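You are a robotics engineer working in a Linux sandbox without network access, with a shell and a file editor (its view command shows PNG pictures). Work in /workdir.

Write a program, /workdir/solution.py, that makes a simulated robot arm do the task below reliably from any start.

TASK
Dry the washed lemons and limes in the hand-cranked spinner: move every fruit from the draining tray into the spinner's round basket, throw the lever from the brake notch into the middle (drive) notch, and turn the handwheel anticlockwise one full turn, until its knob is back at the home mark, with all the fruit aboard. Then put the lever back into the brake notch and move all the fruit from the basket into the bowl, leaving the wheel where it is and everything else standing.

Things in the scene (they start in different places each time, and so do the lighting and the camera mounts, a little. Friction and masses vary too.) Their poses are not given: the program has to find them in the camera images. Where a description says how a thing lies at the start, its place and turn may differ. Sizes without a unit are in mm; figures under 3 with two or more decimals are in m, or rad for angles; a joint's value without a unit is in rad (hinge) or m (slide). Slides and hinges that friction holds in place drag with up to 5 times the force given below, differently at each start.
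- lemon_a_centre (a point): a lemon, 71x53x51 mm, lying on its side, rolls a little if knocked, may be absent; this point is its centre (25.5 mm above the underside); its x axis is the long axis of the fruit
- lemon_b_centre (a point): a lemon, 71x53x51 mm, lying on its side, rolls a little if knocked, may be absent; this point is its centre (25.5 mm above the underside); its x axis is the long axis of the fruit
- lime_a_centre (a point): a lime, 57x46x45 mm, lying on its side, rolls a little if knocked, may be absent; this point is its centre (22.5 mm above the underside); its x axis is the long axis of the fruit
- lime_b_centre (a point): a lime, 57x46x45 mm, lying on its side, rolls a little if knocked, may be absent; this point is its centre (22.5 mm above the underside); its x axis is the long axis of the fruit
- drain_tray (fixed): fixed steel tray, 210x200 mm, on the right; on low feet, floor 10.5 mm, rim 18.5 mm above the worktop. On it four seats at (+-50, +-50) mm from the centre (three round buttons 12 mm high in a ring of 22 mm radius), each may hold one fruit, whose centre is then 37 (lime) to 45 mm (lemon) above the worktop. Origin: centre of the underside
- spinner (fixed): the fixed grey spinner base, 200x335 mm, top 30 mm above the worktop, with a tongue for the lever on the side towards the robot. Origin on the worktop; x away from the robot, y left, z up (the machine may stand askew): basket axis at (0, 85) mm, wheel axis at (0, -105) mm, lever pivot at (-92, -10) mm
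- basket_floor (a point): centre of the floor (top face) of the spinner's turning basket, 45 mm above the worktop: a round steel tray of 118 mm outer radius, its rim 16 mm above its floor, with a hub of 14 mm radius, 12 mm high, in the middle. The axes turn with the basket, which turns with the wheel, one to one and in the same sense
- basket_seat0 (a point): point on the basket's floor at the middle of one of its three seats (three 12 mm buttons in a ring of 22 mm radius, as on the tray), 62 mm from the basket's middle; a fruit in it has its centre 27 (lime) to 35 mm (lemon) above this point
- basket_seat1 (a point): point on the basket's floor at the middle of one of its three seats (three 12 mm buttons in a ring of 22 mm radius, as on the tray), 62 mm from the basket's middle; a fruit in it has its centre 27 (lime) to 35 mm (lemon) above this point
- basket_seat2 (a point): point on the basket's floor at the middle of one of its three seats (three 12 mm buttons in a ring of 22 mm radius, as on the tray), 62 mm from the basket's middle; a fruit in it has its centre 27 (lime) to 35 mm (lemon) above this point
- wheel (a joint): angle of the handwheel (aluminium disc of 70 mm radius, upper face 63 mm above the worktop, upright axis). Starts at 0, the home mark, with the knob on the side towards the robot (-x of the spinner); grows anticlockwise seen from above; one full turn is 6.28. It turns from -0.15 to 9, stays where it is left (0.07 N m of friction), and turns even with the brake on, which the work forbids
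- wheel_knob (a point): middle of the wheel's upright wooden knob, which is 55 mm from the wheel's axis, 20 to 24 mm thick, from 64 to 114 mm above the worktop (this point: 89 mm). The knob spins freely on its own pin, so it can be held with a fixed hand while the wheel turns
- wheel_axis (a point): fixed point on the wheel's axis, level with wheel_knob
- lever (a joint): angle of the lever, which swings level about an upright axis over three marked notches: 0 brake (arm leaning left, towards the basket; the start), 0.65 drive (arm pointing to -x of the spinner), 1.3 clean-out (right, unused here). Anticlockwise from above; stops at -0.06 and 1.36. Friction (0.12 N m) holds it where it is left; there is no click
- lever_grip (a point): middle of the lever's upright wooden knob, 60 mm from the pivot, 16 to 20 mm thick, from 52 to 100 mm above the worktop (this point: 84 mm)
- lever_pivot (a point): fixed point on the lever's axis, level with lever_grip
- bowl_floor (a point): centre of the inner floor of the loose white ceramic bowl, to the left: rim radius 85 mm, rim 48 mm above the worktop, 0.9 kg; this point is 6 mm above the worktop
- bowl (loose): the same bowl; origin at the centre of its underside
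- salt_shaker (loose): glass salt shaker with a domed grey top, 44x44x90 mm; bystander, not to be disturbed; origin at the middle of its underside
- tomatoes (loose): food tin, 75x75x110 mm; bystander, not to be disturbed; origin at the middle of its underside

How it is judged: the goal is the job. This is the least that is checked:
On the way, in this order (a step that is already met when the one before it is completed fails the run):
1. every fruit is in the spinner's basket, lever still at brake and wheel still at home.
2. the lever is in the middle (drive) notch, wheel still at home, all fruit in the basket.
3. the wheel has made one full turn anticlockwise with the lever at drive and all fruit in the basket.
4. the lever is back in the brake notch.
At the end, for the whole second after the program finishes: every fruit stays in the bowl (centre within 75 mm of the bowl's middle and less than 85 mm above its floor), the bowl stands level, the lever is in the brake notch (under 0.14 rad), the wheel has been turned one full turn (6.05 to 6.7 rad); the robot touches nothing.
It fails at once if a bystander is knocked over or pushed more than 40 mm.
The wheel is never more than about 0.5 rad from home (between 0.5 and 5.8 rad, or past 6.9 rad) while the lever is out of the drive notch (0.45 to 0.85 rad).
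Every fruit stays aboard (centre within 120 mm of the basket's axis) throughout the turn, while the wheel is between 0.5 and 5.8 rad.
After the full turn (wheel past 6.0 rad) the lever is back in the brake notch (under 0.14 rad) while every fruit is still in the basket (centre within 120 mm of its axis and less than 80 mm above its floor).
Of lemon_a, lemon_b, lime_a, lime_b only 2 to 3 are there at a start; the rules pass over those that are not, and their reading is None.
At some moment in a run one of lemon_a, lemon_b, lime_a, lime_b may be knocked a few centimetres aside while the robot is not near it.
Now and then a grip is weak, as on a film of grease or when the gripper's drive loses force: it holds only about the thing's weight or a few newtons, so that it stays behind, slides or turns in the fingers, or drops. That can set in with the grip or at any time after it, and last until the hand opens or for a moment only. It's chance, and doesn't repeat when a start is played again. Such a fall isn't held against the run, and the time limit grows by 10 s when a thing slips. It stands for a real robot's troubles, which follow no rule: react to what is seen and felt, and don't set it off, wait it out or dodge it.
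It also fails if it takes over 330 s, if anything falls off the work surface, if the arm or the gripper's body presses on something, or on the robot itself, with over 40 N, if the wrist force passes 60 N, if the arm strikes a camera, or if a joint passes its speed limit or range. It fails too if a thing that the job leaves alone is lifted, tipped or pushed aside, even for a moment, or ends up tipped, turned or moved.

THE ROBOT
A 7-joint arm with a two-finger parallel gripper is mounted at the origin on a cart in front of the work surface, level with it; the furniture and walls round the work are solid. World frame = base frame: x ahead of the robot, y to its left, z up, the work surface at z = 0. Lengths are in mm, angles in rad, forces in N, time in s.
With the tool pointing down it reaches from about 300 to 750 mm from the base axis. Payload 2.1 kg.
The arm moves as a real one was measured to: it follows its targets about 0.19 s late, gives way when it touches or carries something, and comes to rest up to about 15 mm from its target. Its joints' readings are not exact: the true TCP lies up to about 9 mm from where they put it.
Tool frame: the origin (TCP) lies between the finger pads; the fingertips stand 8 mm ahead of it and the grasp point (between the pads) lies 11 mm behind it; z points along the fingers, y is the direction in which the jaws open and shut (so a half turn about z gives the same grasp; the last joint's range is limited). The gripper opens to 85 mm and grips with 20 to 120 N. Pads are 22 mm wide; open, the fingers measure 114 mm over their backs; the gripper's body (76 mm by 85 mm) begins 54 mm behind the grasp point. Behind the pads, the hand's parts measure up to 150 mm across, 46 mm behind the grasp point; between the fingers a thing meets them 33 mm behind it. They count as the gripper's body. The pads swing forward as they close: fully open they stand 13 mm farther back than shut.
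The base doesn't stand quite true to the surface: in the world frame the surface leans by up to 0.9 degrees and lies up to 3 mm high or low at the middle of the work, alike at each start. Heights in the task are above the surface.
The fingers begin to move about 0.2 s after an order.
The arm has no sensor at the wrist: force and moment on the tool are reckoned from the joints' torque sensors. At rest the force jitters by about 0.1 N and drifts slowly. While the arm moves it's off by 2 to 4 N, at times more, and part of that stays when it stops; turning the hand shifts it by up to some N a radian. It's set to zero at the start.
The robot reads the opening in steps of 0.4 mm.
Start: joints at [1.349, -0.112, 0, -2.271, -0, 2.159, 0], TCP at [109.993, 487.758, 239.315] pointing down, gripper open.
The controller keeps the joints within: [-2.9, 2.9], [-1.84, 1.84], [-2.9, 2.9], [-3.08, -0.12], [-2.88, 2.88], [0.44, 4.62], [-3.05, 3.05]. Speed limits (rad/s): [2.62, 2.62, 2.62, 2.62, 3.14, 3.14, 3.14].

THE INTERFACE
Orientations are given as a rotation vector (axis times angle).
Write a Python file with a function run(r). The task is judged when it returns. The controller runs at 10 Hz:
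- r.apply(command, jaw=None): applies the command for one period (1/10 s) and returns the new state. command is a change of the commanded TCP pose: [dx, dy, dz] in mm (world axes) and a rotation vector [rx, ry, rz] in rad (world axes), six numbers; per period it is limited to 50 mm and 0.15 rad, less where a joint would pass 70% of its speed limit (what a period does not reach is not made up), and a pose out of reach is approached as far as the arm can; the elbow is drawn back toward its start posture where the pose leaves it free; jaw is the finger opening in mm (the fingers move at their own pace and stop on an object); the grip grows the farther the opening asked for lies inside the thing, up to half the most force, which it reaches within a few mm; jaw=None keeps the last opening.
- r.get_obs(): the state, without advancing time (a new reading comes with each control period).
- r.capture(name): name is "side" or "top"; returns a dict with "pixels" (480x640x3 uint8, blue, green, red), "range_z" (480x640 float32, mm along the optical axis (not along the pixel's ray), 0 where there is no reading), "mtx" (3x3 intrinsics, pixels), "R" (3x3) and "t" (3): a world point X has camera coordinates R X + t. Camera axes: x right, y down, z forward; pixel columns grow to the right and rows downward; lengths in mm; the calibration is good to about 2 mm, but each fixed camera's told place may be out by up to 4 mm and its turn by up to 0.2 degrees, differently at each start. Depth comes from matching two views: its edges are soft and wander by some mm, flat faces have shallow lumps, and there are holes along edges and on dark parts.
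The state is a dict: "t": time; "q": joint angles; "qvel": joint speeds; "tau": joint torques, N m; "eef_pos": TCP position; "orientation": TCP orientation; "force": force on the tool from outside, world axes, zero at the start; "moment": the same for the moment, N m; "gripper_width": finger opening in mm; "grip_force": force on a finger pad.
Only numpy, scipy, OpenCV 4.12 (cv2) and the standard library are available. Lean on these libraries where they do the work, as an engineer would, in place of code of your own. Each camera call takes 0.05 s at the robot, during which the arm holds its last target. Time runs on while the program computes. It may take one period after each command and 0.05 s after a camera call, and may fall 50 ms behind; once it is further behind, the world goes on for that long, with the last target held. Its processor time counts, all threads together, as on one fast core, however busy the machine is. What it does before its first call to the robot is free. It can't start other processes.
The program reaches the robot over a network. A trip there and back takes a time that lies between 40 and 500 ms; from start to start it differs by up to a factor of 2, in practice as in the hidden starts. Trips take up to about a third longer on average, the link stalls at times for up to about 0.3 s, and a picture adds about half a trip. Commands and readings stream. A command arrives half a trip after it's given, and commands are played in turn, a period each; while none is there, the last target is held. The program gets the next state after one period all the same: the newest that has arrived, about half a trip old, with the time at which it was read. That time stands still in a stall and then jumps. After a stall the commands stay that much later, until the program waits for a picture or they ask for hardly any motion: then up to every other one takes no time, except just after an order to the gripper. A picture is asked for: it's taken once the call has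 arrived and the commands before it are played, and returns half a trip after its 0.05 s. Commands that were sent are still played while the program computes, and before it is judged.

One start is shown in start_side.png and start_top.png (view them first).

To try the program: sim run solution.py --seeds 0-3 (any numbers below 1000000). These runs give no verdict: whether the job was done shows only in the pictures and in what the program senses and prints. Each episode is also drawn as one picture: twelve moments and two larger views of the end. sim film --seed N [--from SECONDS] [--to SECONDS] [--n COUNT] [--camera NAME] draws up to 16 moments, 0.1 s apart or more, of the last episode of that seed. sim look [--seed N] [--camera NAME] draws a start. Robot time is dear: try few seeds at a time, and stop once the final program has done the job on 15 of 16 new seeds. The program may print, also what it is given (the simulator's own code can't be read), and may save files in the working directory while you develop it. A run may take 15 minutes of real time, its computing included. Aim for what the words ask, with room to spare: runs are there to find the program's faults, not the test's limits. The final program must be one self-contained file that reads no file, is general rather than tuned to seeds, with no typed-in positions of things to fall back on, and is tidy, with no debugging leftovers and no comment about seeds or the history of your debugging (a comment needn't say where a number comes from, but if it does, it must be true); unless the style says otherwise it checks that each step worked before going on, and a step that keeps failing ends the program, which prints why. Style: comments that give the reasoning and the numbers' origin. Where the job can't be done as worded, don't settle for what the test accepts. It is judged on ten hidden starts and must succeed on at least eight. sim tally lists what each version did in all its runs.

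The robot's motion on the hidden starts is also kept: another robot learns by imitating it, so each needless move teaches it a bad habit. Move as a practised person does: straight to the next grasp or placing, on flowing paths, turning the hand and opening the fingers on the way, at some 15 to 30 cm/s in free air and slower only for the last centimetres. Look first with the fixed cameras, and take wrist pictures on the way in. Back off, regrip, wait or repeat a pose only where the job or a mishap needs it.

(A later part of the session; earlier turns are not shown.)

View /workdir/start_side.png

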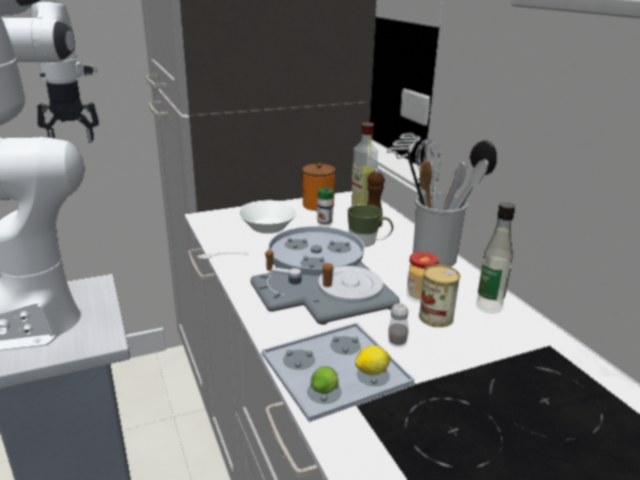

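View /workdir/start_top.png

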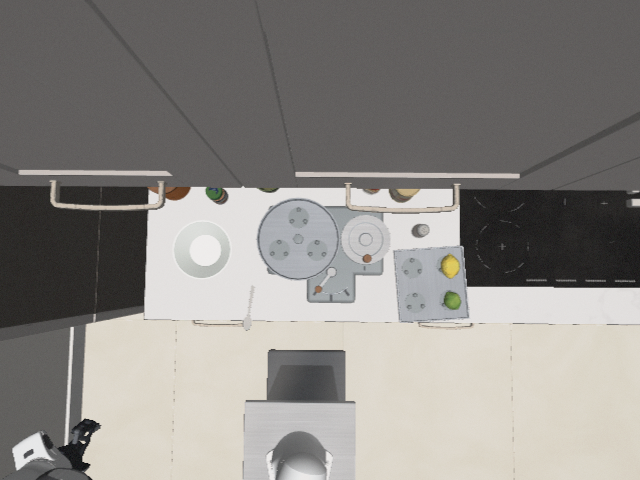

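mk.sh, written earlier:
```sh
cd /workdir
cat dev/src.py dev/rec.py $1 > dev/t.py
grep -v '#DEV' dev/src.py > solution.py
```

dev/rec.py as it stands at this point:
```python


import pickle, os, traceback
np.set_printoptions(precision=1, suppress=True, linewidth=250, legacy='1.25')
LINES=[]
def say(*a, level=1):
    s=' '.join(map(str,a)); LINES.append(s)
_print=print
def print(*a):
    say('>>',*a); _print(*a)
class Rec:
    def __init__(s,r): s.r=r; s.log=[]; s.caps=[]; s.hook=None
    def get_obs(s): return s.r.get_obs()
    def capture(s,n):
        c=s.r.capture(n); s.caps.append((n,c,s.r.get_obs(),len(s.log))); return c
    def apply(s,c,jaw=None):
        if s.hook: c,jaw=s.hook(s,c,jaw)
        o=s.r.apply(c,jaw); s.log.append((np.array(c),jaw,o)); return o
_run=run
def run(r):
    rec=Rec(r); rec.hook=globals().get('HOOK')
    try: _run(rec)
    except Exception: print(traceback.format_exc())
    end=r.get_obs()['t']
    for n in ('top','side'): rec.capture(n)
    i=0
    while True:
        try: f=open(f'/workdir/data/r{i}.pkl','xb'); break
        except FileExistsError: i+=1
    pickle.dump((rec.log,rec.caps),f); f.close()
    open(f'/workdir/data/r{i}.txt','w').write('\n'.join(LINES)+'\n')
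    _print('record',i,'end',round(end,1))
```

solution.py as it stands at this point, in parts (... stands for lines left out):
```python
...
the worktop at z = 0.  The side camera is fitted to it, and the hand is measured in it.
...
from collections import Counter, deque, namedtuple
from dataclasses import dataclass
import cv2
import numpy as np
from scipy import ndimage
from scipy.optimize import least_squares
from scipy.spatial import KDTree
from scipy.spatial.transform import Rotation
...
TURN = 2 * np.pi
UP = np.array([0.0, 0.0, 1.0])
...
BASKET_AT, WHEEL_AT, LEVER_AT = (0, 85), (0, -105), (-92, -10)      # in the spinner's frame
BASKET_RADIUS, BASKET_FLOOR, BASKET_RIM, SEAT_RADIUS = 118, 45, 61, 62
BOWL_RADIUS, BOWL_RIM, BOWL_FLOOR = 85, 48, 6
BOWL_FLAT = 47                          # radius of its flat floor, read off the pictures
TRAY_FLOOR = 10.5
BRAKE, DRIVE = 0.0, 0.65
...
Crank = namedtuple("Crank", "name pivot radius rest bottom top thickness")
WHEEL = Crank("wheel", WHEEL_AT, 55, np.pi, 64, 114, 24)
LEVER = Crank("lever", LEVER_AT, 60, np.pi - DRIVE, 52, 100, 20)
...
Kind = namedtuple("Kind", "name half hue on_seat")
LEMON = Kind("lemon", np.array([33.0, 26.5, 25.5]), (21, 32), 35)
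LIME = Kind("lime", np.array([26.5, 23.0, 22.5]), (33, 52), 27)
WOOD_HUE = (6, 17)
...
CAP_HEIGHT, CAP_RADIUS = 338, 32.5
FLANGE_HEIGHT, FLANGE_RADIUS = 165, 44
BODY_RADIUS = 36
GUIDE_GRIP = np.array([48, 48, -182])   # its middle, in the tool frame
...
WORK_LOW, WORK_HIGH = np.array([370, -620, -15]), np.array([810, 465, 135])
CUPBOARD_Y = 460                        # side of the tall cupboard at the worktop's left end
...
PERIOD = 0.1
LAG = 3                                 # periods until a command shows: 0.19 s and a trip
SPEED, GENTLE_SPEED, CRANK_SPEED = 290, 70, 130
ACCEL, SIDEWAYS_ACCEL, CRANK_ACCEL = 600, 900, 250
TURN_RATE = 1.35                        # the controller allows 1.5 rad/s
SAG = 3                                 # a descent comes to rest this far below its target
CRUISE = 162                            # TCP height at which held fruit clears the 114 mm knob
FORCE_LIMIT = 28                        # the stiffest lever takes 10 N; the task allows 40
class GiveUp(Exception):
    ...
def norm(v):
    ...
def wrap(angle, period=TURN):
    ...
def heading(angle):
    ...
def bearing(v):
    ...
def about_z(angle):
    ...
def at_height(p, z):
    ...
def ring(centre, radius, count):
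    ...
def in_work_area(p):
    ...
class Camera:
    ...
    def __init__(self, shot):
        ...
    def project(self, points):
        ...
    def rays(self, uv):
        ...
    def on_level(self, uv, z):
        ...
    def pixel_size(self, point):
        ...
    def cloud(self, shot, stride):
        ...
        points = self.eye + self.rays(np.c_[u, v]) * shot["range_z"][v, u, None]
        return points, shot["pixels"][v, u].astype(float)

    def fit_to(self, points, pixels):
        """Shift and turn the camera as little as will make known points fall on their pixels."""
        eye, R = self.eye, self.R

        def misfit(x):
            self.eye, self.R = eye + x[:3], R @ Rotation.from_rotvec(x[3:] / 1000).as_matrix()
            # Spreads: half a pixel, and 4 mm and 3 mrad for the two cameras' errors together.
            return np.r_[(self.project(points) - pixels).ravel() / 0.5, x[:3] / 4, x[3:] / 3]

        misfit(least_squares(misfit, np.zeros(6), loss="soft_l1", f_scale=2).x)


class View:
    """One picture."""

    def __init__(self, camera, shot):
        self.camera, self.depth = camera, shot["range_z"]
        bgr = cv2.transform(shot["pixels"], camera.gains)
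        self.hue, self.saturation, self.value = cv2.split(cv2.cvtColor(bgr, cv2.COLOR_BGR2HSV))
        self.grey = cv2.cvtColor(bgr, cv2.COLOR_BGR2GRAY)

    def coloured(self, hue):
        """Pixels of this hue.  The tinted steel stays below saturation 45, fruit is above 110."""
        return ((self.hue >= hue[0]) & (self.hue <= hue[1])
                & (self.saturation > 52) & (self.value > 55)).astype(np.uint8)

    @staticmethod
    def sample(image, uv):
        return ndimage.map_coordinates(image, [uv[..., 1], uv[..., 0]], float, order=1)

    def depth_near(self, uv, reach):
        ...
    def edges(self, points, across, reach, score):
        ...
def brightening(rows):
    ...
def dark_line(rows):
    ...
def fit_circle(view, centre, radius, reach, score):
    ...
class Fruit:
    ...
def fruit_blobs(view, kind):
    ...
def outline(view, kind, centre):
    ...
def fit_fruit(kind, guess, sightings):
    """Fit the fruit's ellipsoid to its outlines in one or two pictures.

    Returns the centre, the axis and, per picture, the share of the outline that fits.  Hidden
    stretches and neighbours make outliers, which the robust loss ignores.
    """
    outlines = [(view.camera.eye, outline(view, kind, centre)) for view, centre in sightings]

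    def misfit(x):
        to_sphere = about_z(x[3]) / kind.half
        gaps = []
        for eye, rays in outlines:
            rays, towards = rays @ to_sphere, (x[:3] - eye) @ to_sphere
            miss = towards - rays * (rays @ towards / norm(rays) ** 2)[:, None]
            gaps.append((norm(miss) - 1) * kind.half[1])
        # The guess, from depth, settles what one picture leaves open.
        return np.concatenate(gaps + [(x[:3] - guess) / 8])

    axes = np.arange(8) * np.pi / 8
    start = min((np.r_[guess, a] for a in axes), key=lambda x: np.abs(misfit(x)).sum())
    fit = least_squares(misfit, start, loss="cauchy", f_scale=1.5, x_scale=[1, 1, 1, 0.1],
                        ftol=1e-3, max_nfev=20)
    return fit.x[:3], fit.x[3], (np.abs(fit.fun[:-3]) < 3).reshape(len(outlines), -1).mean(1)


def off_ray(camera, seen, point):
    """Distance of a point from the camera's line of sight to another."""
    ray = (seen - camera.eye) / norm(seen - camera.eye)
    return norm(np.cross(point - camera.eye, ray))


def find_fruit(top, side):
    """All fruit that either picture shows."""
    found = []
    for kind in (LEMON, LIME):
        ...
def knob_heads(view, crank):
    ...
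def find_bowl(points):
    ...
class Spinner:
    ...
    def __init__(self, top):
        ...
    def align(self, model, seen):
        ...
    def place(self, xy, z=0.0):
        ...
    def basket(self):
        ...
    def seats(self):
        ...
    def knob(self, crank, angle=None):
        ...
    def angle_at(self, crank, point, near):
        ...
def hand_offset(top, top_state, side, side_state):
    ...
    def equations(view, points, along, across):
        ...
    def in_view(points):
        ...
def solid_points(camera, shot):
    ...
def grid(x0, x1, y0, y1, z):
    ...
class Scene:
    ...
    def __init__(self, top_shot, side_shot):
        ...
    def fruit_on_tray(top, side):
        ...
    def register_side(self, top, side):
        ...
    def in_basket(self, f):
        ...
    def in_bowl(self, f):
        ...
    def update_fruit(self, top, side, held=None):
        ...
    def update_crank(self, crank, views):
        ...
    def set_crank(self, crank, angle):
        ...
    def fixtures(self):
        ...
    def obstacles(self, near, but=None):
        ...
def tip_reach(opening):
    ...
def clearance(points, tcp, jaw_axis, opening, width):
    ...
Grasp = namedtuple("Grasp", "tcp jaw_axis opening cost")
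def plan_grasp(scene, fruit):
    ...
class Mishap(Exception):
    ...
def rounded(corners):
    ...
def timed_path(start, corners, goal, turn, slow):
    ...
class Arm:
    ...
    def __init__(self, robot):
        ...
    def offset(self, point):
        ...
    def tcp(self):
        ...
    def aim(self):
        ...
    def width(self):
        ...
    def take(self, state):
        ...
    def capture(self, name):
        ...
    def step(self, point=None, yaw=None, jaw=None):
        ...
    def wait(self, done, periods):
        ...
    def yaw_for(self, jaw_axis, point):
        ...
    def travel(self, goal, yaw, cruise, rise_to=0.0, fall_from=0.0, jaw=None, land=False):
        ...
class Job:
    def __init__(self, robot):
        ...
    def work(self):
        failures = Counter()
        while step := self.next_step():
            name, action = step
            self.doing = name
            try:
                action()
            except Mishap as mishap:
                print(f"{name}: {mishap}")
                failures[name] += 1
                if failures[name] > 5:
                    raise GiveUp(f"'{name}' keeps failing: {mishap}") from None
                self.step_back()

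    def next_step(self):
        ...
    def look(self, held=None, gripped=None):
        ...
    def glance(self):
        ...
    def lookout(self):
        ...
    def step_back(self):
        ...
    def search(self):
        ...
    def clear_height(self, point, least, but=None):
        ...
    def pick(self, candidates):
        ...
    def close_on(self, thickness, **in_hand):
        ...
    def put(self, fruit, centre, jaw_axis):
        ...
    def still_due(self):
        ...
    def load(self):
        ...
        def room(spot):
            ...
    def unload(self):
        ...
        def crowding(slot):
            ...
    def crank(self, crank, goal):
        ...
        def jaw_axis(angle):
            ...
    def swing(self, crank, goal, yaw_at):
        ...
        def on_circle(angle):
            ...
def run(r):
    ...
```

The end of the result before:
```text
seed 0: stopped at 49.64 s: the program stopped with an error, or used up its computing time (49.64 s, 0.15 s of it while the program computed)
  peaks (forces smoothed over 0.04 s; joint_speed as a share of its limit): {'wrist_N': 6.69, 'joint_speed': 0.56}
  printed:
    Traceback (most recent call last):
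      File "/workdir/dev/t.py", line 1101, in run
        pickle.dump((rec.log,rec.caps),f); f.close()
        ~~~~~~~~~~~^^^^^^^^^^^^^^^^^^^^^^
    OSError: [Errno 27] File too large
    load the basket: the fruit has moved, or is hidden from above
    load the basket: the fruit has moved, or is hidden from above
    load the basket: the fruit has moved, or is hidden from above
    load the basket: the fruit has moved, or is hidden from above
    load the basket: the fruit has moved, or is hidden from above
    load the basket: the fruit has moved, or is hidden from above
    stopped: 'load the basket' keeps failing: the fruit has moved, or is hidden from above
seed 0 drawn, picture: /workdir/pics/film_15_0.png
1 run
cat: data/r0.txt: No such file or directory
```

```bash
cd /workdir; wc -l dev/p?.py dev/src.py; ls -la data/r0.pkl; rm data/r0.pkl; df -h /workdir | tail -1
python3 - <<'E'
s=open('dev/rec.py').read()
s=s.replace("""    pickle.dump((rec.log,rec.caps),f); f.close()
""","""    pickle.dump((rec.log,len(rec.caps)),f); f.close()
    os.makedirs(f'/workdir/data/r{i}',exist_ok=True)
    for k,(n,c,o,j) in enumerate(rec.caps[:110]):
        pickle.dump((n,dict(c,range_z=(c['range_z']*10).astype('u2')),o,j),open(f'/workdir/data/r{i}/{k}.pkl','wb'))
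""")
open('dev/rec.py','w').write(s)
E
```

View /workdir/pics/film_15_0.png

```text
   344 dev/p1.py
    56 dev/p2.py
    47 dev/p3.py
   608 dev/p4.py
  1071 dev/src.py
  2126 total
-rw-r--r-- 1 agent agent 67108864 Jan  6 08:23 data/r0.pkl
/dev/vda        252G  2.3G   79G   3% /
```

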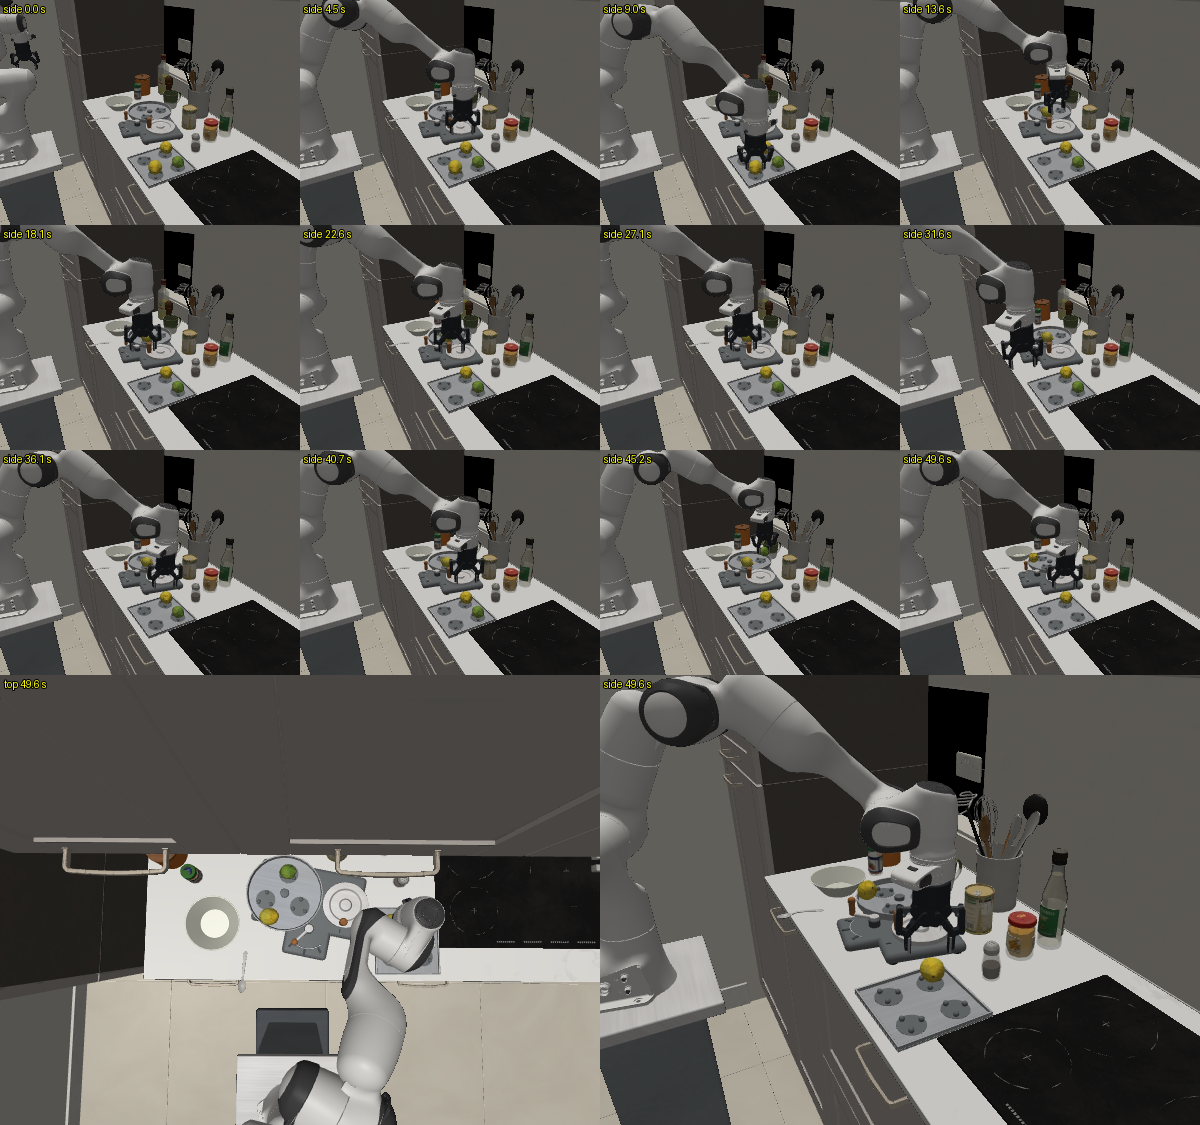

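```bash
cd /workdir; sed -i 's/if failures\[name\] > 5:/if failures[name] > 1:/' dev/src.py; sh dev/mk.sh; sed -i 's/if failures\[name\] > 1:/if failures[name] > 5:/' dev/src.py; sim run dev/t.py --seeds 0; cat data/r0.txt
cat > dev/rp.py <<'E'
import pickle,sys
exec(open('/workdir/dev/src.py').read())
np.set_printoptions(precision=1, suppress=True, linewidth=250, legacy='1.25')
def say(*a,**k): print(*a)
def rec(i):
    log,n=pickle.load(open(f'/workdir/data/r{i}.pkl','rb'));caps=[]
    for k in range(min(n,110)):
        nm,c,o,j=pickle.load(open(f'/workdir/data/r{i}/{k}.pkl','rb'));c['range_z']=c['range_z'].astype('f4')/10;caps.append((nm,c,o,j))
    return log,caps
E
cat > dev/t4.py <<'E'
from rp import *
log,caps=rec(0);sc=Scene(caps[0][1],caps[1][1])
print([f.centre for f in sc.fruit])
c=sc.clutter;print(len(c),c[(c[:,0]<650)&(c[:,1]<440)][::10])
for k,(n,c,o,j) in enumerate(caps):
    if n=='side':print(k,round(o['t'],1),o['eef_pos'],[(f.kind.name,f.centre,f.dev[0]) for f in find_fruit(None,View(sc.side,c))])
E
python3 dev/t4.py
```

```text
seed 0: ran (29.64 s, 0.14 s of it while the program computed)
  peaks (forces smoothed over 0.04 s; joint_speed as a share of its limit): {'wrist_N': 3.48, 'joint_speed': 0.56}
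  printed:
    load the basket: the fruit has moved, or is hidden from above
    load the basket: the fruit has moved, or is hidden from above
    stopped: 'load the basket' keeps failing: the fruit has moved, or is hidden from above
    record 0 end 27.9
seed 0 drawn, picture: /workdir/pics/film_16_0.png
1 run
0.4 load the basket dict_values([0.0, 0.0]) [('lemon', array([ 563., -315.,   45.]), True), ('lemon', array([ 460., -411.,   45.]), True), ('lime', array([ 559., -415.,   36.]), True)]
   grasp Grasp(tcp=array([ 562.8, -314.8,   36.1]), jaw_axis=2.7247812142963337, opening=77.0, cost=0.0)
   hand [ 559.7 -311.6   91.5] True [-0.7  2.  -0.5] [32, 14, 24] [36, 18, 24] [ 0.1  0.3 -0.5]
5.3 load the basket dict_values([-0.01099716365303749, 0.02235496371624457]) [('lemon', array([ 460., -411.,   45.]), True), ('lemon', array([ 574., -295.,   29.]), False), ('lime', array([ 570., -398.,   21.]), False)]
   grasp Grasp(tcp=array([ 459.6, -410.8,   36.3]), jaw_axis=2.6901225172578656, opening=77.0, cost=0.0)
   held [ 2.6 -2.7  5.4] 49.104 61.46259483124595
   put True [-1.1  1.6  2.6] 49.104 [ 3.6 -6.1 -2. ]
   hand [616.3 -34.1  82.4] True [-0.3 -0.6 -2.4] [32, 6, 12] [36, 7, 12] [ 0.4 -0.3  2. ]
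12.5 load the basket dict_values([-0.010249710094589748, -0.012588910333590775]) [('lemon', array([ 563., -315.,   45.]), True), ('lime', array([ 559., -415.,   36.]), True), ('lemon', array([610., -31.,  83.]), False)]
   grasp Grasp(tcp=array([ 562.8, -314.8,   36.1]), jaw_axis=2.7224363429493623, opening=77.0, cost=0.0)
14.8 load the basket dict_values([-0.010249710094589748, -0.012716090433323224]) [('lemon', array([ 573., -297.,   30.]), False), ('lemon', array([616., -19.,  72.]), False), ('lime', array([ 571., -397.,   19.]), False)]
>> load the basket: the fruit has moved, or is hidden from above
   hand [ 347.  -313.   188.1] True [0.1 0.3 0.1] [30, 10, 13] [36, 13, 13] [ 1.1 -0.3  0. ]
   hand [ 346.9 -313.1  188.2] True [ 0.5  1.1 -0.2] [33, 10, 13] [36, 13, 13] [ 1.2 -0.2 -0.1]
17.5 load the basket dict_values([-0.00945499187478882, 0.023037722481897394]) [('lemon', array([612., -30.,  77.]), True), ('lemon', array([ 563., -315.,   45.]), True), ('lime', array([ 559., -415.,   36.]), True)]
   grasp Grasp(tcp=array([ 562.8, -314.8,   36.1]), jaw_axis=2.729377035541724, opening=77.0, cost=0.0)
   hand [ 566.1 -317.4   40.2] True [-1.2  1.8  1.7] [36, 7, 12] [36, 8, 12] [ 0.3 -1.  -2. ]
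   held [ 2.3 -0.7  4.9] 47.616 64.35665701981634
   put True [ 4.8 -2.6  0.3] 47.616 [ -1.2 -10.4  -1.8]
   hand [717.2   4.4  81.7] False [ 1.4  2.2 -5.8] [8, 5, 7] [16, 7, 11] [-1.4 -0.1 -0.1]
25.1 load the basket dict_values([-0.009536703509923417, -0.012254332805218482]) [('lemon', array([612., -29.,  76.]), True), ('lime', array([ 559., -415.,   36.]), True), ('lemon', array([712.,   3.,  83.]), False)]
   grasp Grasp(tcp=array([ 559. , -415.3,   31.2]), jaw_axis=2.9380550903822584, opening=70.0, cost=0.0)
27.9 load the basket dict_values([-0.009536703509923417, -0.012603208002812671]) [('lemon', array([612., -29.,  76.]), True), ('lemon', array([712.,   3.,  83.]), False), ('lime', array([ 571., -398.,   20.]), False)]
>> load the basket: the fruit has moved, or is hidden from above
>> stopped: 'load the basket' keeps failing: the fruit has moved, or is hidden from above
[array([ 562.9, -314.8,   44.6]), array([ 459.5, -411. ,   44.8]), array([ 559. , -415.2,   36.2])]
1210 []
1 0.4 [109.9 487.2 238. ] [('lemon', array([ 468.2, -394.1,   29.8]), array([1.])), ('lemon', array([ 574.5, -294.5,   28.4]), array([1.])), ('lime', array([ 570.1, -398.3,   20.9]), array([1.]))]
3 5.3 [ 559.7 -311.6   91.5] [('lemon', array([ 468.3, -393.7,   29.5]), array([1.])), ('lemon', array([ 574.5, -294.5,   28.4]), array([1.])), ('lime', array([ 570.2, -398.3,   20.9]), array([1.]))]
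4 7.0 [ 456.7 -409.   101.3] [('lemon', array([ 468.1, -394.2,   29.9]), array([1.])), ('lime', array([ 569. , -400. ,   22.3]), array([1.]))]
6 8.8 [ 462.8 -415.6   42.2] [('lemon', array([ 466.6, -397.6,   32.7]), array([1.])), ('lime', array([ 571.4, -396.6,   19.4]), array([1.]))]
8 12.5 [616.3 -34.1  82.4] [('lemon', array([ 573.6, -296.1,   29.7]), array([1.])), ('lemon', array([620.3, -18.2,  68.7]), array([0.7])), ('lime', array([ 570.2, -398.2,   20.8]), array([1.]))]
9 14.8 [ 551.2 -316.5   99.2] [('lemon', array([ 573.3, -296.4,   29.9]), array([1.])), ('lemon', array([615.8, -19. ,  71.6]), array([0.8])), ('lime', array([ 571.4, -396.5,   19.3]), array([1.]))]
11 17.1 [ 347.  -313.   188.1] [('lemon', array([ 573.1, -296.8,   30.2]), array([1.])), ('lemon', array([612.1, -29.3,  76.1]), array([1.])), ('lime', array([ 571.8, -396. ,   18.8]), array([1.]))]
13 17.5 [ 346.9 -313.1  188.2] [('lemon', array([ 573.6, -296.1,   29.7]), array([1.])), ('lemon', array([612.8, -27.9,  75.4]), array([1.])), ('lime', array([ 570.2, -398.2,   20.8]), array([1.]))]
14 19.1 [ 553.  -313.9   97.2] [('lemon', array([ 572.8, -297.4,   30.6]), array([1.])), ('lemon', array([616.6, -17.8,  70.7]), array([0.9])), ('lime', array([ 570.6, -397.7,   20.3]), array([1.]))]
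16 20.7 [ 566.1 -317.4   40.2] [('lemon', array([ 572.1, -298.7,   31.7]), array([1.])), ('lemon', array([615.4, -18.8,  71.5]), array([0.8])), ('lime', array([ 570.6, -397.8,   20.3]), array([1.]))]
18 25.1 [717.2   4.4  81.7] [('lemon', array([613. , -27.4,  75.1]), array([1.])), ('lemon', array([716.6,  -6.5,  79.9]), array([0.9])), ('lime', array([ 570.2, -398.3,   20.9]), array([1.]))]
19 27.9 [ 547.6 -414.8   92.3] [('lemon', array([612. , -29.4,  76.1]), array([1.])), ('lime', array([ 570.6, -397.7,   20.3]), array([1.]))]
21 28.3 [ 552.7 -415.3   90.4] [('lemon', array([612.7, -27.8,  75.3]), array([1.])), ('lemon', array([719.9,   5.5,  72.6]), array([0.7])), ('lime', array([ 571.4, -396.6,   19.4]), array([1.]))]
```

```bash
cd /workdir; python3 - <<'E'
s=open('dev/src.py').read()
a=s.index("    def misfit(x):\n        to_sphere"); b=s.index("def off_ray")
s=s[:a]+'''    def misfit(x):
        to_sphere = about_z(x[3]) / kind.half
        gaps = []
        # Blur and shade move an outline in or out by a margin, which must not pass for distance.
        for (eye, rays), margin in zip(outlines, x[4:]):
            rays, towards = rays @ to_sphere, (x[:3] - eye) @ to_sphere
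            miss = towards - rays * (rays @ towards / norm(rays) ** 2)[:, None]
            gaps.append((norm(miss) - 1) * kind.half[1] - margin)
        # The guess, from depth, settles what one picture leaves open.
        return np.concatenate(gaps + [(x[:3] - guess) / 6, x[4:] * 0.7])

    count = len(outlines)
    start = min((np.r_[guess, axis, np.zeros(count)] for axis in np.arange(8) * np.pi / 8),
                key=lambda x: np.abs(misfit(x)).sum())
    fit = least_squares(misfit, start, loss="cauchy", f_scale=1.5,
                        x_scale=[1, 1, 1, 0.1] + [1] * count, ftol=1e-3, max_nfev=20)
    fit_fruit.res = fit.x[4:] #DEV
    gaps = fit.fun[:-3 - count].reshape(count, -1) + np.minimum(fit.x[4:, None] + 2, 0)
    return fit.x[:3], fit.x[3], np.mean(np.abs(gaps) < 3, axis=1)


'''+s[b:]
s=s.replace("""    gaps = fit.fun[:-3 - count].reshape(count, -1) + np.minimum(fit.x[4:, None] + 2, 0)
""","""    gaps = fit.fun[:-3 - count].reshape(count, -1) + fit.x[4:, None] / 2
""")
open('dev/src.py','w').write(s)
E
sed -i 's/f.dev\[0\])/f.dev[0],f.dev[1])/' dev/t4.py; python3 dev/t4.py
cat > dev/tr.py <<'E'
from rp import *
log,caps=rec(int(sys.argv[1]));a,b=float(sys.argv[2]),float(sys.argv[3])
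p=caps[0][2]['eef_pos'].copy();cj={}
for c in caps: cj.setdefault(c[3],[]).append(c)
for k,(c,j,o) in enumerate(log):
    for cc in cj.get(k,[]):
        if a<cc[2]['t']<b:print('   cap',cc[0],round(cc[2]['t'],2),cc[2]['eef_pos'],round(cc[2]['gripper_width'],1),round(cc[2]['grip_force']))
    p+=c[:3]
    if a<o['t']<b: print('%.2f'%o['t'],p,'v%3.0f w%.2f'%(10*norm(c[:3]),10*c[5]),o['eef_pos'],o['force'],j if j is None else round(j),round(o['gripper_width'],1),round(o['grip_force']))
E
python3 dev/tr.py 0 3.5 15.2;python3 dev/tr.py 0 23.2 25.2
```

```text
[array([ 562.6, -315.3,   44.6]), array([ 459.6, -411.1,   44.9]), array([ 558.8, -415.5,   36.6])]
1209 []
1 0.4 [109.9 487.2 238. ] [('lemon', array([ 458.8, -412.4,   46.1]), array([1.]), array([-0.9])), ('lemon', array([ 561.9, -316.3,   45.4]), array([1.]), array([-1.])), ('lime', array([ 560.4, -413.1,   34.4]), array([1.]), array([-0.8]))]
3 5.3 [ 559.7 -311.6   91.5] [('lemon', array([ 459.5, -411.2,   45.1]), array([1.]), array([-0.9])), ('lemon', array([ 561.6, -316.8,   45.8]), array([1.]), array([-1.])), ('lime', array([ 560. , -413.7,   34.9]), array([1.]), array([-0.8]))]
4 7.0 [ 456.7 -409.   101.3] [('lemon', array([ 459.4, -411.3,   45.1]), array([1.]), array([-0.9])), ('lime', array([ 560.1, -413.5,   34.8]), array([1.]), array([-0.8]))]
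6 8.8 [ 462.8 -415.6   42.2] [('lemon', array([ 459.4, -411.7,   45.3]), array([1.]), array([-0.8])), ('lime', array([ 560.2, -413.5,   34.8]), array([1.]), array([-0.8]))]
8 12.5 [616.3 -34.1  82.4] [('lemon', array([ 562.1, -315.9,   45.1]), array([1.]), array([-0.9])), ('lemon', array([625.1, -24. ,  66.9]), array([0.6]), array([-3.5])), ('lime', array([ 559.3, -414.8,   36. ]), array([1.]), array([-0.9]))]
9 14.8 [ 551.2 -316.5   99.2] [('lemon', array([ 562.2, -315.6,   44.9]), array([1.]), array([-0.9])), ('lemon', array([611.8, -26.6,  76.3]), array([0.8]), array([-0.8])), ('lime', array([ 559.8, -414.1,   35.3]), array([1.]), array([-0.9]))]
11 17.1 [ 347.  -313.   188.1] [('lemon', array([ 562.7, -314.7,   44.2]), array([1.]), array([-0.9])), ('lemon', array([613.4, -26.4,  74.5]), array([1.]), array([0.2])), ('lime', array([ 559.7, -414.3,   35.5]), array([1.]), array([-0.9]))]
13 17.5 [ 346.9 -313.1  188.2] [('lemon', array([ 562.1, -316. ,   45.2]), array([1.]), array([-0.9])), ('lemon', array([613.8, -25.7,  74.2]), array([1.]), array([0.1])), ('lime', array([ 559.6, -414.4,   35.6]), array([1.]), array([-0.8]))]
14 19.1 [ 553.  -313.9   97.2] [('lemon', array([ 561.8, -316.3,   45.4]), array([1.]), array([-0.9])), ('lemon', array([612.9, -24.8,  75. ]), array([0.9]), array([-0.6])), ('lime', array([ 559.9, -414.1,   35.3]), array([1.]), array([-0.8]))]
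16 20.7 [ 566.1 -317.4   40.2] [('lemon', array([ 562.4, -315.5,   44.8]), array([1.]), array([-0.9])), ('lemon', array([608.7, -20.3,  77.3]), array([0.7]), array([-3.4])), ('lime', array([ 560.4, -413.3,   34.5]), array([1.]), array([-0.8]))]
18 25.1 [717.2   4.4  81.7] [('lemon', array([614.1, -25. ,  73.8]), array([1.]), array([0.2])), ('lemon', array([717.7,  -4.2,  78.8]), array([0.9]), array([0.3])), ('lime', array([ 559.9, -413.9,   35.2]), array([1.]), array([-0.8]))]
19 27.9 [ 547.6 -414.8   92.3] [('lemon', array([613.4, -26.3,  74.5]), array([1.]), array([0.2])), ('lime', array([ 560.1, -413.7,   34.9]), array([1.]), array([-0.8]))]
21 28.3 [ 552.7 -415.3   90.4] [('lemon', array([614.3, -24.4,  73.4]), array([1.]), array([0.2])), ('lemon', array([712.4,   3.3,  80. ]), array([0.6]), array([-4.8])), ('lime', array([ 560.2, -413.6,   34.9]), array([1.]), array([-0.8]))]
3.52 [ 504.4 -176.9  174.7] v283 w-0.06 [459.8 -93.7 185.4] [-0.8  1.5 -1.3] 77 77.0 0
3.62 [ 515.4 -202.8  172.2] v283 w-0.05 [ 470.4 -118.6  183.6] [-0.6 -1.1 -2.5] 77 77.0 0
3.71 [ 526.3 -228.6  168.5] v283 w-0.04 [ 480.8 -141.7  182. ] [ 0.3  0.6 -0.5] 77 77.0 0
3.82 [ 537.1 -254.   162.4] v283 w-0.04 [ 493.7 -170.3  179.8] [ 1.8 -0.1 -0.2] 77 77.0 0
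3.92 [ 547.4 -278.4  152.6] v282 w-0.03 [ 505.7 -198.2  177.5] [-0.8  2.4 -0.9] 77 77.0 0
4.01 [ 555.7 -298.1  138.5] v256 w-0.02 [ 516.2 -223.2  174.4] [ 0.1  1.5 -0.9] 77 77.0 0
4.11 [ 560.5 -309.4  122.9] v199 w-0.01 [ 526.8 -248.8  169.2] [ 0.5 -0.1  0.5] 77 77.0 0
4.22 [ 562.4 -313.8  109.5] v142 w-0.00 [ 537.8 -274.4  159.8] [2.  0.4 0.6] 77 77.0 0
4.31 [ 562.8 -314.8  101. ] v 85 w-0.00 [ 545.3 -292.4  147.4] [ 0.2 -0.5 -1.6] 77 77.0 0
4.41 [ 562.8 -314.8   98.1] v 29 w-0.00 [ 549.5 -305.2  130.1] [-0.7  0.5 -1.5] 77 77.0 0
4.52 [ 562.8 -314.8   98.1] v  0 w0.00 [ 550.7 -311.   111.6] [-0.4 -1.  -0. ] None 77.0 0
4.62 [ 562.8 -314.8   98.1] v  0 w0.00 [ 552.1 -311.9   99.3] [-2.1  0.2 -0.9] None 77.0 0
4.71 [ 562.8 -314.8   98.1] v  0 w0.00 [ 553.8 -310.8   93.7] [0.1 0.5 0.3] None 77.0 0
4.82 [ 562.8 -314.8   98.1] v  0 w0.00 [ 556.1 -309.2   92.5] [-0.7 -0.1 -1.1] None 77.0 0
4.92 [ 562.8 -314.8   98.1] v  0 w0.00 [ 558.3 -309.2   93. ] [-0.3  0.4 -1.2] None 77.0 0
   cap top 5.12 [ 559.7 -310.7   92.3] 77.0 0
   cap side 5.35 [ 559.7 -311.6   91.5] 77.0 0
5.45 [ 562.8 -314.8  100.9] v 28 w0.00 [ 559.9 -311.4   91.5] [-1.2 -0.7  0. ] None 77.0 0
5.55 [ 562.8 -314.8  109.1] v 82 w0.00 [ 560.2 -311.1   91.6] [-0.9 -0.6 -0.3] None 77.0 0
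5.65 [ 562.7 -315.   122.8] v137 w0.00 [ 560.5 -311.    92.1] [-1.5 -0.5 -0.9] None 77.0 0
5.75 [ 559.  -318.5  139.1] v171 w-0.00 [ 561.3 -311.5   94.4] [ 0.2  0.1 -1.1] 77 77.0 0
5.85 [ 550.  -327.1  151.4] v175 w-0.01 [ 563.3 -313.2  100.7] [ 0.4  1.7 -3. ] 77 77.0 0
5.94 [ 535.1 -341.3  159.4] v221 w-0.03 [ 564.5 -315.3  110.8] [ 1.2 -0.5 -3.3] 77 77.0 0
6.04 [ 515.7 -359.9  162.4] v270 w-0.06 [ 562.5 -319.2  125.5] [ 0.2  1.  -1.4] 77 77.0 0
6.15 [ 495.8 -378.9  160.7] v275 w-0.08 [ 555.2 -329.3  142. ] [2.2 3.1 0.1] 77 77.0 0
6.25 [ 479.5 -394.4  153. ] v238 w-0.07 [ 542.9 -345.4  153.7] [ 1.   2.5 -0.2] 77 77.0 0
6.35 [ 468.6 -404.9  139.9] v200 w-0.05 [ 524.4 -365.4  158.7] [1.6 0.7 0.8] 77 77.0 0
6.44 [ 462.6 -410.6  123.1] v187 w-0.03 [ 503.8 -383.1  157.4] [ 0.9  0.7 -0.6] 77 77.0 0
6.55 [ 460.6 -412.5  109.7] v137 w-0.01 [ 480.6 -399.9  149.9] [-1.2 -0.5 -0.2] 77 77.0 0
6.63 [ 460.3 -412.8  101.5] v 82 w-0.00 [ 467.5 -408.1  141.3] [-0.3  0.   0.3] 77 77.0 0
6.74 [ 460.2 -412.9   98.8] v 28 w-0.00 [ 457.9 -412.3  127.4] [-2.1 -0.1  0.5] 77 77.0 0
   cap side 6.97 [ 456.7 -409.   101.3] 77.0 0
7.07 [ 460.2 -412.9   96.4] v 24 w0.00 [ 458.  -407.5   96.5] [-0.9  0.1 -1.5] None 77.0 0
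7.17 [ 460.2 -412.9   89.3] v 71 w0.00 [ 458.5 -407.2   95.7] [-0.5  1.   0.8] None 77.0 0
7.26 [ 460.2 -412.9   77.5] v118 w0.00 [ 458.8 -407.4   95.7] [ 0.   1.1 -0.6] None 77.0 0
7.37 [ 461.  -415.6   67.2] v107 w0.00 [ 459.4 -407.5   94.8] [-0.1  0.3  0.2] None 77.0 0
7.46 [ 461.  -416.9   60.6] v 67 w0.00 [ 459.8 -407.8   91.2] [ 1.  -0.7 -0.4] None 77.0 0
7.57 [ 460.8 -417.4   54.4] v 63 w0.00 [ 459.7 -408.3   82.1] [0.7 1.3 0.6] None 77.0 0
7.66 [ 460.8 -417.4   48.2] v 62 w0.00 [ 459.  -409.    72.1] [ 1.3  0.5 -0.2] None 77.0 0
7.77 [ 461.5 -418.5   42.2] v 61 w0.00 [ 458.  -409.6   61.1] [ 1.6  1.2 -0.8] None 77.0 0
7.87 [ 462.4 -419.3   39.8] v 27 w0.00 [ 457.4 -409.9   53.1] [1.4 0.4 0.7] None 77.0 0
7.96 [ 463.  -419.9   39.8] v  9 w0.00 [ 457.1 -410.    47.5] [-0.7 -0.5 -0.2] None 77.0 0
8.07 [ 463.5 -420.1   39.8] v  5 w0.00 [ 457.  -410.    42.3] [0.7 0.7 0.1] None 77.0 0
8.17 [ 464.1 -420.7   39.8] v  9 w0.00 [ 457.3 -410.4   39.7] [ 0.5  0.7 -0.2] None 77.0 0
8.26 [ 464.7 -421.2   39.8] v  8 w0.00 [ 458.  -411.    39.1] [-0.3  0.1  0.4] None 77.0 0
8.37 [ 464.7 -421.2   39.8] v  0 w0.00 [ 459.  -411.9   39.7] [-0.4 -0.7  0.6] 29 77.0 0
   cap top 8.59 [ 460.5 -413.5   40.8] 76.6 0
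   cap side 8.81 [ 462.8 -415.6   42.2] 49.1 61
8.91 [ 464.7 -421.2   42.6] v 29 w0.00 [ 463.2 -415.8   42.5] [-0.4  1.   1. ] None 49.1 62
9.01 [ 464.7 -421.2   51.2] v 85 w0.00 [ 463.2 -415.8   42.5] [-0.6  1.   0.9] None 49.1 62
9.10 [ 464.8 -420.9   65.4] v142 w0.00 [ 463.2 -415.8   42.5] [-1.2  1.2  0.6] None 49.1 62
9.21 [ 465.7 -418.4   85.1] v199 w-0.03 [ 463.4 -416.1   42.7] [-1.7  1.8 -0.4] None 49.1 62
9.29 [ 468.7 -410.6  109.1] v255 w-0.27 [ 464.2 -417.2   44.4] [ 0.6  0.4 -2.3] None 49.1 62
9.40 [ 474.2 -396.   130.6] v265 w-0.57 [ 466.1 -418.5   52.5] [-1.3 -0.5 -4.7] None 49.1 62
9.45 [ 482.1 -375.1  146.6] v275 w-0.86 [ 467.2 -418.4   59.4] [-0.5 -0.4 -3.7] None 49.1 62
9.61 [ 491.4 -350.3  156.5] v282 w-1.11 [ 473.3 -411.8   93.6] [-0.  -2.  -2.5] None 49.1 62
9.70 [ 501.  -324.7  161.2] v278 w-1.29 [ 478.8 -404.4  115.2] [ 0.7 -1.4 -2.5] None 49.1 62
9.80 [ 510.  -300.8  162.5] v256 w-1.31 [ 485.6 -392.   133.5] [ 1.4 -1.8 -0.1] None 49.1 62
9.91 [ 518.5 -278.3  162.5] v240 w-1.31 [ 495.4 -370.   146.9] [ 0.8 -1.7  0.6] None 49.1 62
10.01 [ 526.6 -256.6  162.5] v231 w-1.31 [ 506.4 -343.5  153.8] [-0.5 -1.  -2.6] None 49.1 62
10.11 [ 534.7 -235.3  162.5] v228 w-1.31 [ 516.9 -315.   156.5] [ 0.8 -0.8  0.1] None 49.1 62
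10.21 [ 542.7 -214.   162.5] v228 w-1.31 [ 525.2 -288.   156.4] [ 1.1 -2.1 -2. ] None 49.1 62
10.31 [ 550.9 -192.2  162.5] v233 w-1.31 [ 532.1 -264.2  155.5] [ 1.8 -3.  -0.5] None 49.1 62
10.41 [ 559.5 -169.4  162.5] v243 w-1.31 [ 538.6 -242.8  154.9] [ 2.4 -2.8 -1.6] None 49.1 62
10.50 [ 568.7 -145.   162.4] v261 w-1.31 [ 544.7 -223.9  154.7] [ 1.5 -4.3 -1.4] None 49.1 62
10.61 [ 578.6 -118.7  161.3] v281 w-1.26 [ 552.7 -201.2  154.9] [ 3.9 -4.9 -1.2] None 49.1 62
10.71 [588.5 -92.4 158.3] v282 w-1.06 [ 560.3 -178.8  155. ] [ 1.4 -6.1  0.2] None 49.1 62
10.81 [598.  -67.  152.1] v278 w-0.80 [ 567.4 -154.6  154.9] [ 2.1 -6.1 -1. ] None 49.1 62
10.91 [605.4 -47.3 142.3] v232 w-0.45 [ 574.  -128.3  154.9] [ 3.4 -6.1 -2.7] None 49.1 62
11.00 [609.7 -36.1 129.4] v176 w-0.19 [ 579.6 -103.2  155.1] [ 1.6 -5.9 -3. ] None 49.1 62
11.11 [610.9 -32.9 115.6] v142 w-0.05 [586.4 -74.2 153.7] [ 1.2 -7.4 -2.1] None 49.1 62
11.21 [610.9 -32.9 106.6] v 90 w-0.00 [592.4 -51.  148.5] [ 2.  -5.6 -0.8] None 49.1 62
11.31 [610.9 -32.9  99.8] v 68 w0.00 [597.5 -34.7 138.4] [ 2.5 -5.1 -1. ] None 49.1 62
11.40 [617.6 -32.   93. ] v 96 w0.00 [600.2 -27.6 125.6] [ 2.4 -5.5 -1.4] None 49.1 62
11.51 [619.5 -35.2  86.3] v 76 w0.00 [601.1 -26.9 110.2] [ 1.8 -5.7 -2.1] None 49.1 62
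11.59 [620.1 -37.   83.4] v 35 w0.00 [601.4 -27.8 100.7] [ 1.6 -5.6 -0.9] None 49.1 62
11.70 [620.2 -37.5  83.4] v  5 w0.00 [603.6 -28.6  92.6] [ 2.2 -6.6 -1.6] None 49.1 62
11.81 [622.5 -37.   83.4] v 24 w0.00 [607.4 -29.6  87.1] [ 2.4 -6.1 -2.2] None 49.1 62
11.91 [622.8 -37.7  83.4] v  8 w0.00 [609.8 -31.4  83. ] [ 3.6 -6.1 -2. ] None 49.1 62
12.00 [622.8 -37.7  83.4] v  0 w0.00 [610.9 -32.9  80.8] [ 2.4 -6.9 -2.7] 65 49.1 62
   cap top 12.27 [614.9 -34.1  81.3] 49.1 62
   cap side 12.47 [616.3 -34.1  82.4] 65.1 0
12.57 [622.8 -37.7  86.2] v 27 w0.00 [616.6 -34.1  82.7] [ 1.5 -5.5 -1. ] None 65.1 0
12.67 [622.8 -37.7  94.3] v 82 w0.00 [616.6 -34.1  82.7] [ 1.5 -5.6 -1.2] None 65.1 0
12.78 [622.8 -37.7 107.9] v136 w0.00 [616.9 -34.1  83. ] [ 2.  -4.7 -1.3] None 65.1 0
12.88 [622.8 -37.7 125.2] v173 w0.00 [618.6 -34.3  84.3] [ 1.4 -6.9 -1.1] 77 65.1 0
12.96 [622.3 -40.2 138.1] v131 w0.00 [621.6 -34.5  87.5] [ 1.9 -7.8 -1.6] 77 65.1 0
13.07 [619.9 -51.  148.1] v150 w-0.01 [624.8 -34.7  97.8] [ 2.8 -5.5 -1.2] 77 65.1 0
13.18 [615.9 -69.7 155.5] v205 w-0.23 [626.4 -35.2 112.4] [ 1.3 -5.4 -1.2] 77 76.3 0
13.28 [610.6 -94.6 160.4] v259 w-0.69 [626.6 -38.3 128.3] [ 1.8 -7.6 -1.8] 77 77.0 0
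13.38 [ 604.8 -121.7  162.8] v278 w-1.13 [625.  -47.5 141.6] [ 1.8 -3.  -1.5] 77 77.0 0
13.46 [ 599.6 -146.5  163.6] v253 w-1.29 [622.7 -62.3 149.7] [ 0.8 -4.5 -0.5] 77 77.0 0
13.57 [ 595.  -168.7  163.5] v227 w-1.29 [617.7 -93.8 156.5] [ 2.7 -7.3 -0. ] 77 77.0 0
13.68 [ 590.6 -189.8  163.2] v215 w-1.29 [ 611.8 -124.3  158.6] [ 1.1 -7.2 -0.3] 77 77.0 0
13.78 [ 586.2 -210.6  162.5] v212 w-1.29 [ 605.  -152.5  158.9] [ 0.5 -6.7  1.6] 77 77.0 0
13.88 [ 581.7 -231.8  160.6] v217 w-1.29 [ 598.5 -175.9  159.3] [ 0.4 -4.7 -0.7] 77 77.0 0
13.97 [ 577.  -254.2  156.9] v233 w-1.29 [ 592.1 -195.9  159.8] [-0.8 -7.2  1.4] 77 77.0 0
14.07 [ 571.6 -279.1  149.3] v265 w-1.27 [ 585.7 -214.6  160.1] [-0.2 -7.5 -0.9] 77 77.0 0
14.18 [ 567.2 -299.7  136.9] v245 w-0.90 [ 578.6 -233.5  159.2] [-1.2 -7.1  0.5] 77 77.0 0
14.28 [ 564.7 -311.4  122.2] v190 w-0.46 [ 571.5 -254.1  156.2] [-1.9 -7.9 -1. ] 77 77.0 0
14.38 [ 563.7 -315.8  109.4] v136 w-0.18 [ 564.3 -275.8  150.1] [-2.6 -8.5  0.8] 77 77.0 0
14.47 [ 563.5 -316.7  101.4] v 81 w-0.04 [ 557.7 -293.4  140.8] [-2.2 -8.2  1.1] 77 77.0 0
14.57 [ 563.5 -316.8   98.6] v 27 w-0.00 [ 553.  -308.2  126.1] [-2.5 -8.5  0.2] 77 77.0 0
   cap side 14.79 [ 551.2 -316.5   99.2] 77.0 0
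14.89 [ 563.5 -316.8  101.5] v 29 w0.00 [ 552.7 -314.8   94.5] [-2.3 -8.7 -0.5] None 77.0 0
15.00 [ 563.5 -316.8  110.2] v 87 w0.00 [ 554.4 -313.6   94.4] [-4.  -7.7 -1. ] None 77.0 0
15.08 [ 563.5 -316.8  124.6] v144 w0.00 [ 556.  -313.9   95.7] [-4.4 -8.2 -0.2] None 77.0 0
23.23 [721.2  -2.4  84.6] v 45 w0.00 [701.4  11.3 101.8] [-3.6 -6.6  0.1] None 47.6 62
23.34 [722.4  -3.3  84.6] v 15 w0.00 [701.9   7.5  92.7] [-1.7 -7.5 -1.5] None 47.6 62
23.44 [722.7  -1.9  84.6] v 15 w0.00 [702.3   5.6  87.2] [-2.9 -7.5 -0.9] None 47.6 62
23.54 [724.5  -1.4  84.6] v 18 w0.00 [704.3   4.1  83.8] [-2.  -7.9 -1. ] None 47.6 62
23.64 [724.5  -2.2  84.6] v  8 w0.00 [708.3   1.7  82.4] [-3.7 -9.6 -1.2] None 47.6 62
23.73 [724.   -1.8  84.6] v  6 w0.00 [711.6  -0.6  82. ] [-3.  -9.5 -1.7] None 47.6 62
23.81 [722.3   0.2  84.6] v 27 w0.00 [713.4  -1.6  81.9] [-2.8 -8.1 -1.9] None 47.6 62
23.93 [721.9   1.9  84.6] v 18 w0.00 [715.8  -1.5  82.1] [-2.6 -7.  -2.6] None 47.6 62
24.04 [721.5   2.4  84.6] v  6 w0.00 [717.1  -1.2  82.2] [-2.2 -7.9 -3.6] None 47.6 62
24.06 [720.4   2.6  84.7] v 11 w0.00 [717.2  -1.1  82.1] [-2.4 -8.2 -4.1] None 47.6 62
24.06 [719.    3.7  84.7] v 18 w0.00 [717.2  -1.1  82.1] [-2.4 -8.2 -4.1] None 47.6 62
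24.34 [718.1   5.1  84.7] v 17 w0.00 [717.3   0.9  81.9] [ -1.2 -10.4  -1.8] None 47.6 62
24.44 [718.1   5.1  84.7] v  0 w0.00 [717.2   2.1  81.9] [ -2.5 -10.4  -0.5] 64 47.6 62
   cap top 24.85 [717.2   3.8  81.7] 47.6 62
   cap side 25.07 [717.2   4.4  81.7] 63.6 0
25.17 [718.1   5.1  87.6] v 29 w0.00 [717.1   4.3  81.7] [-3.  -8.5 -1.2] None 63.6 0
```

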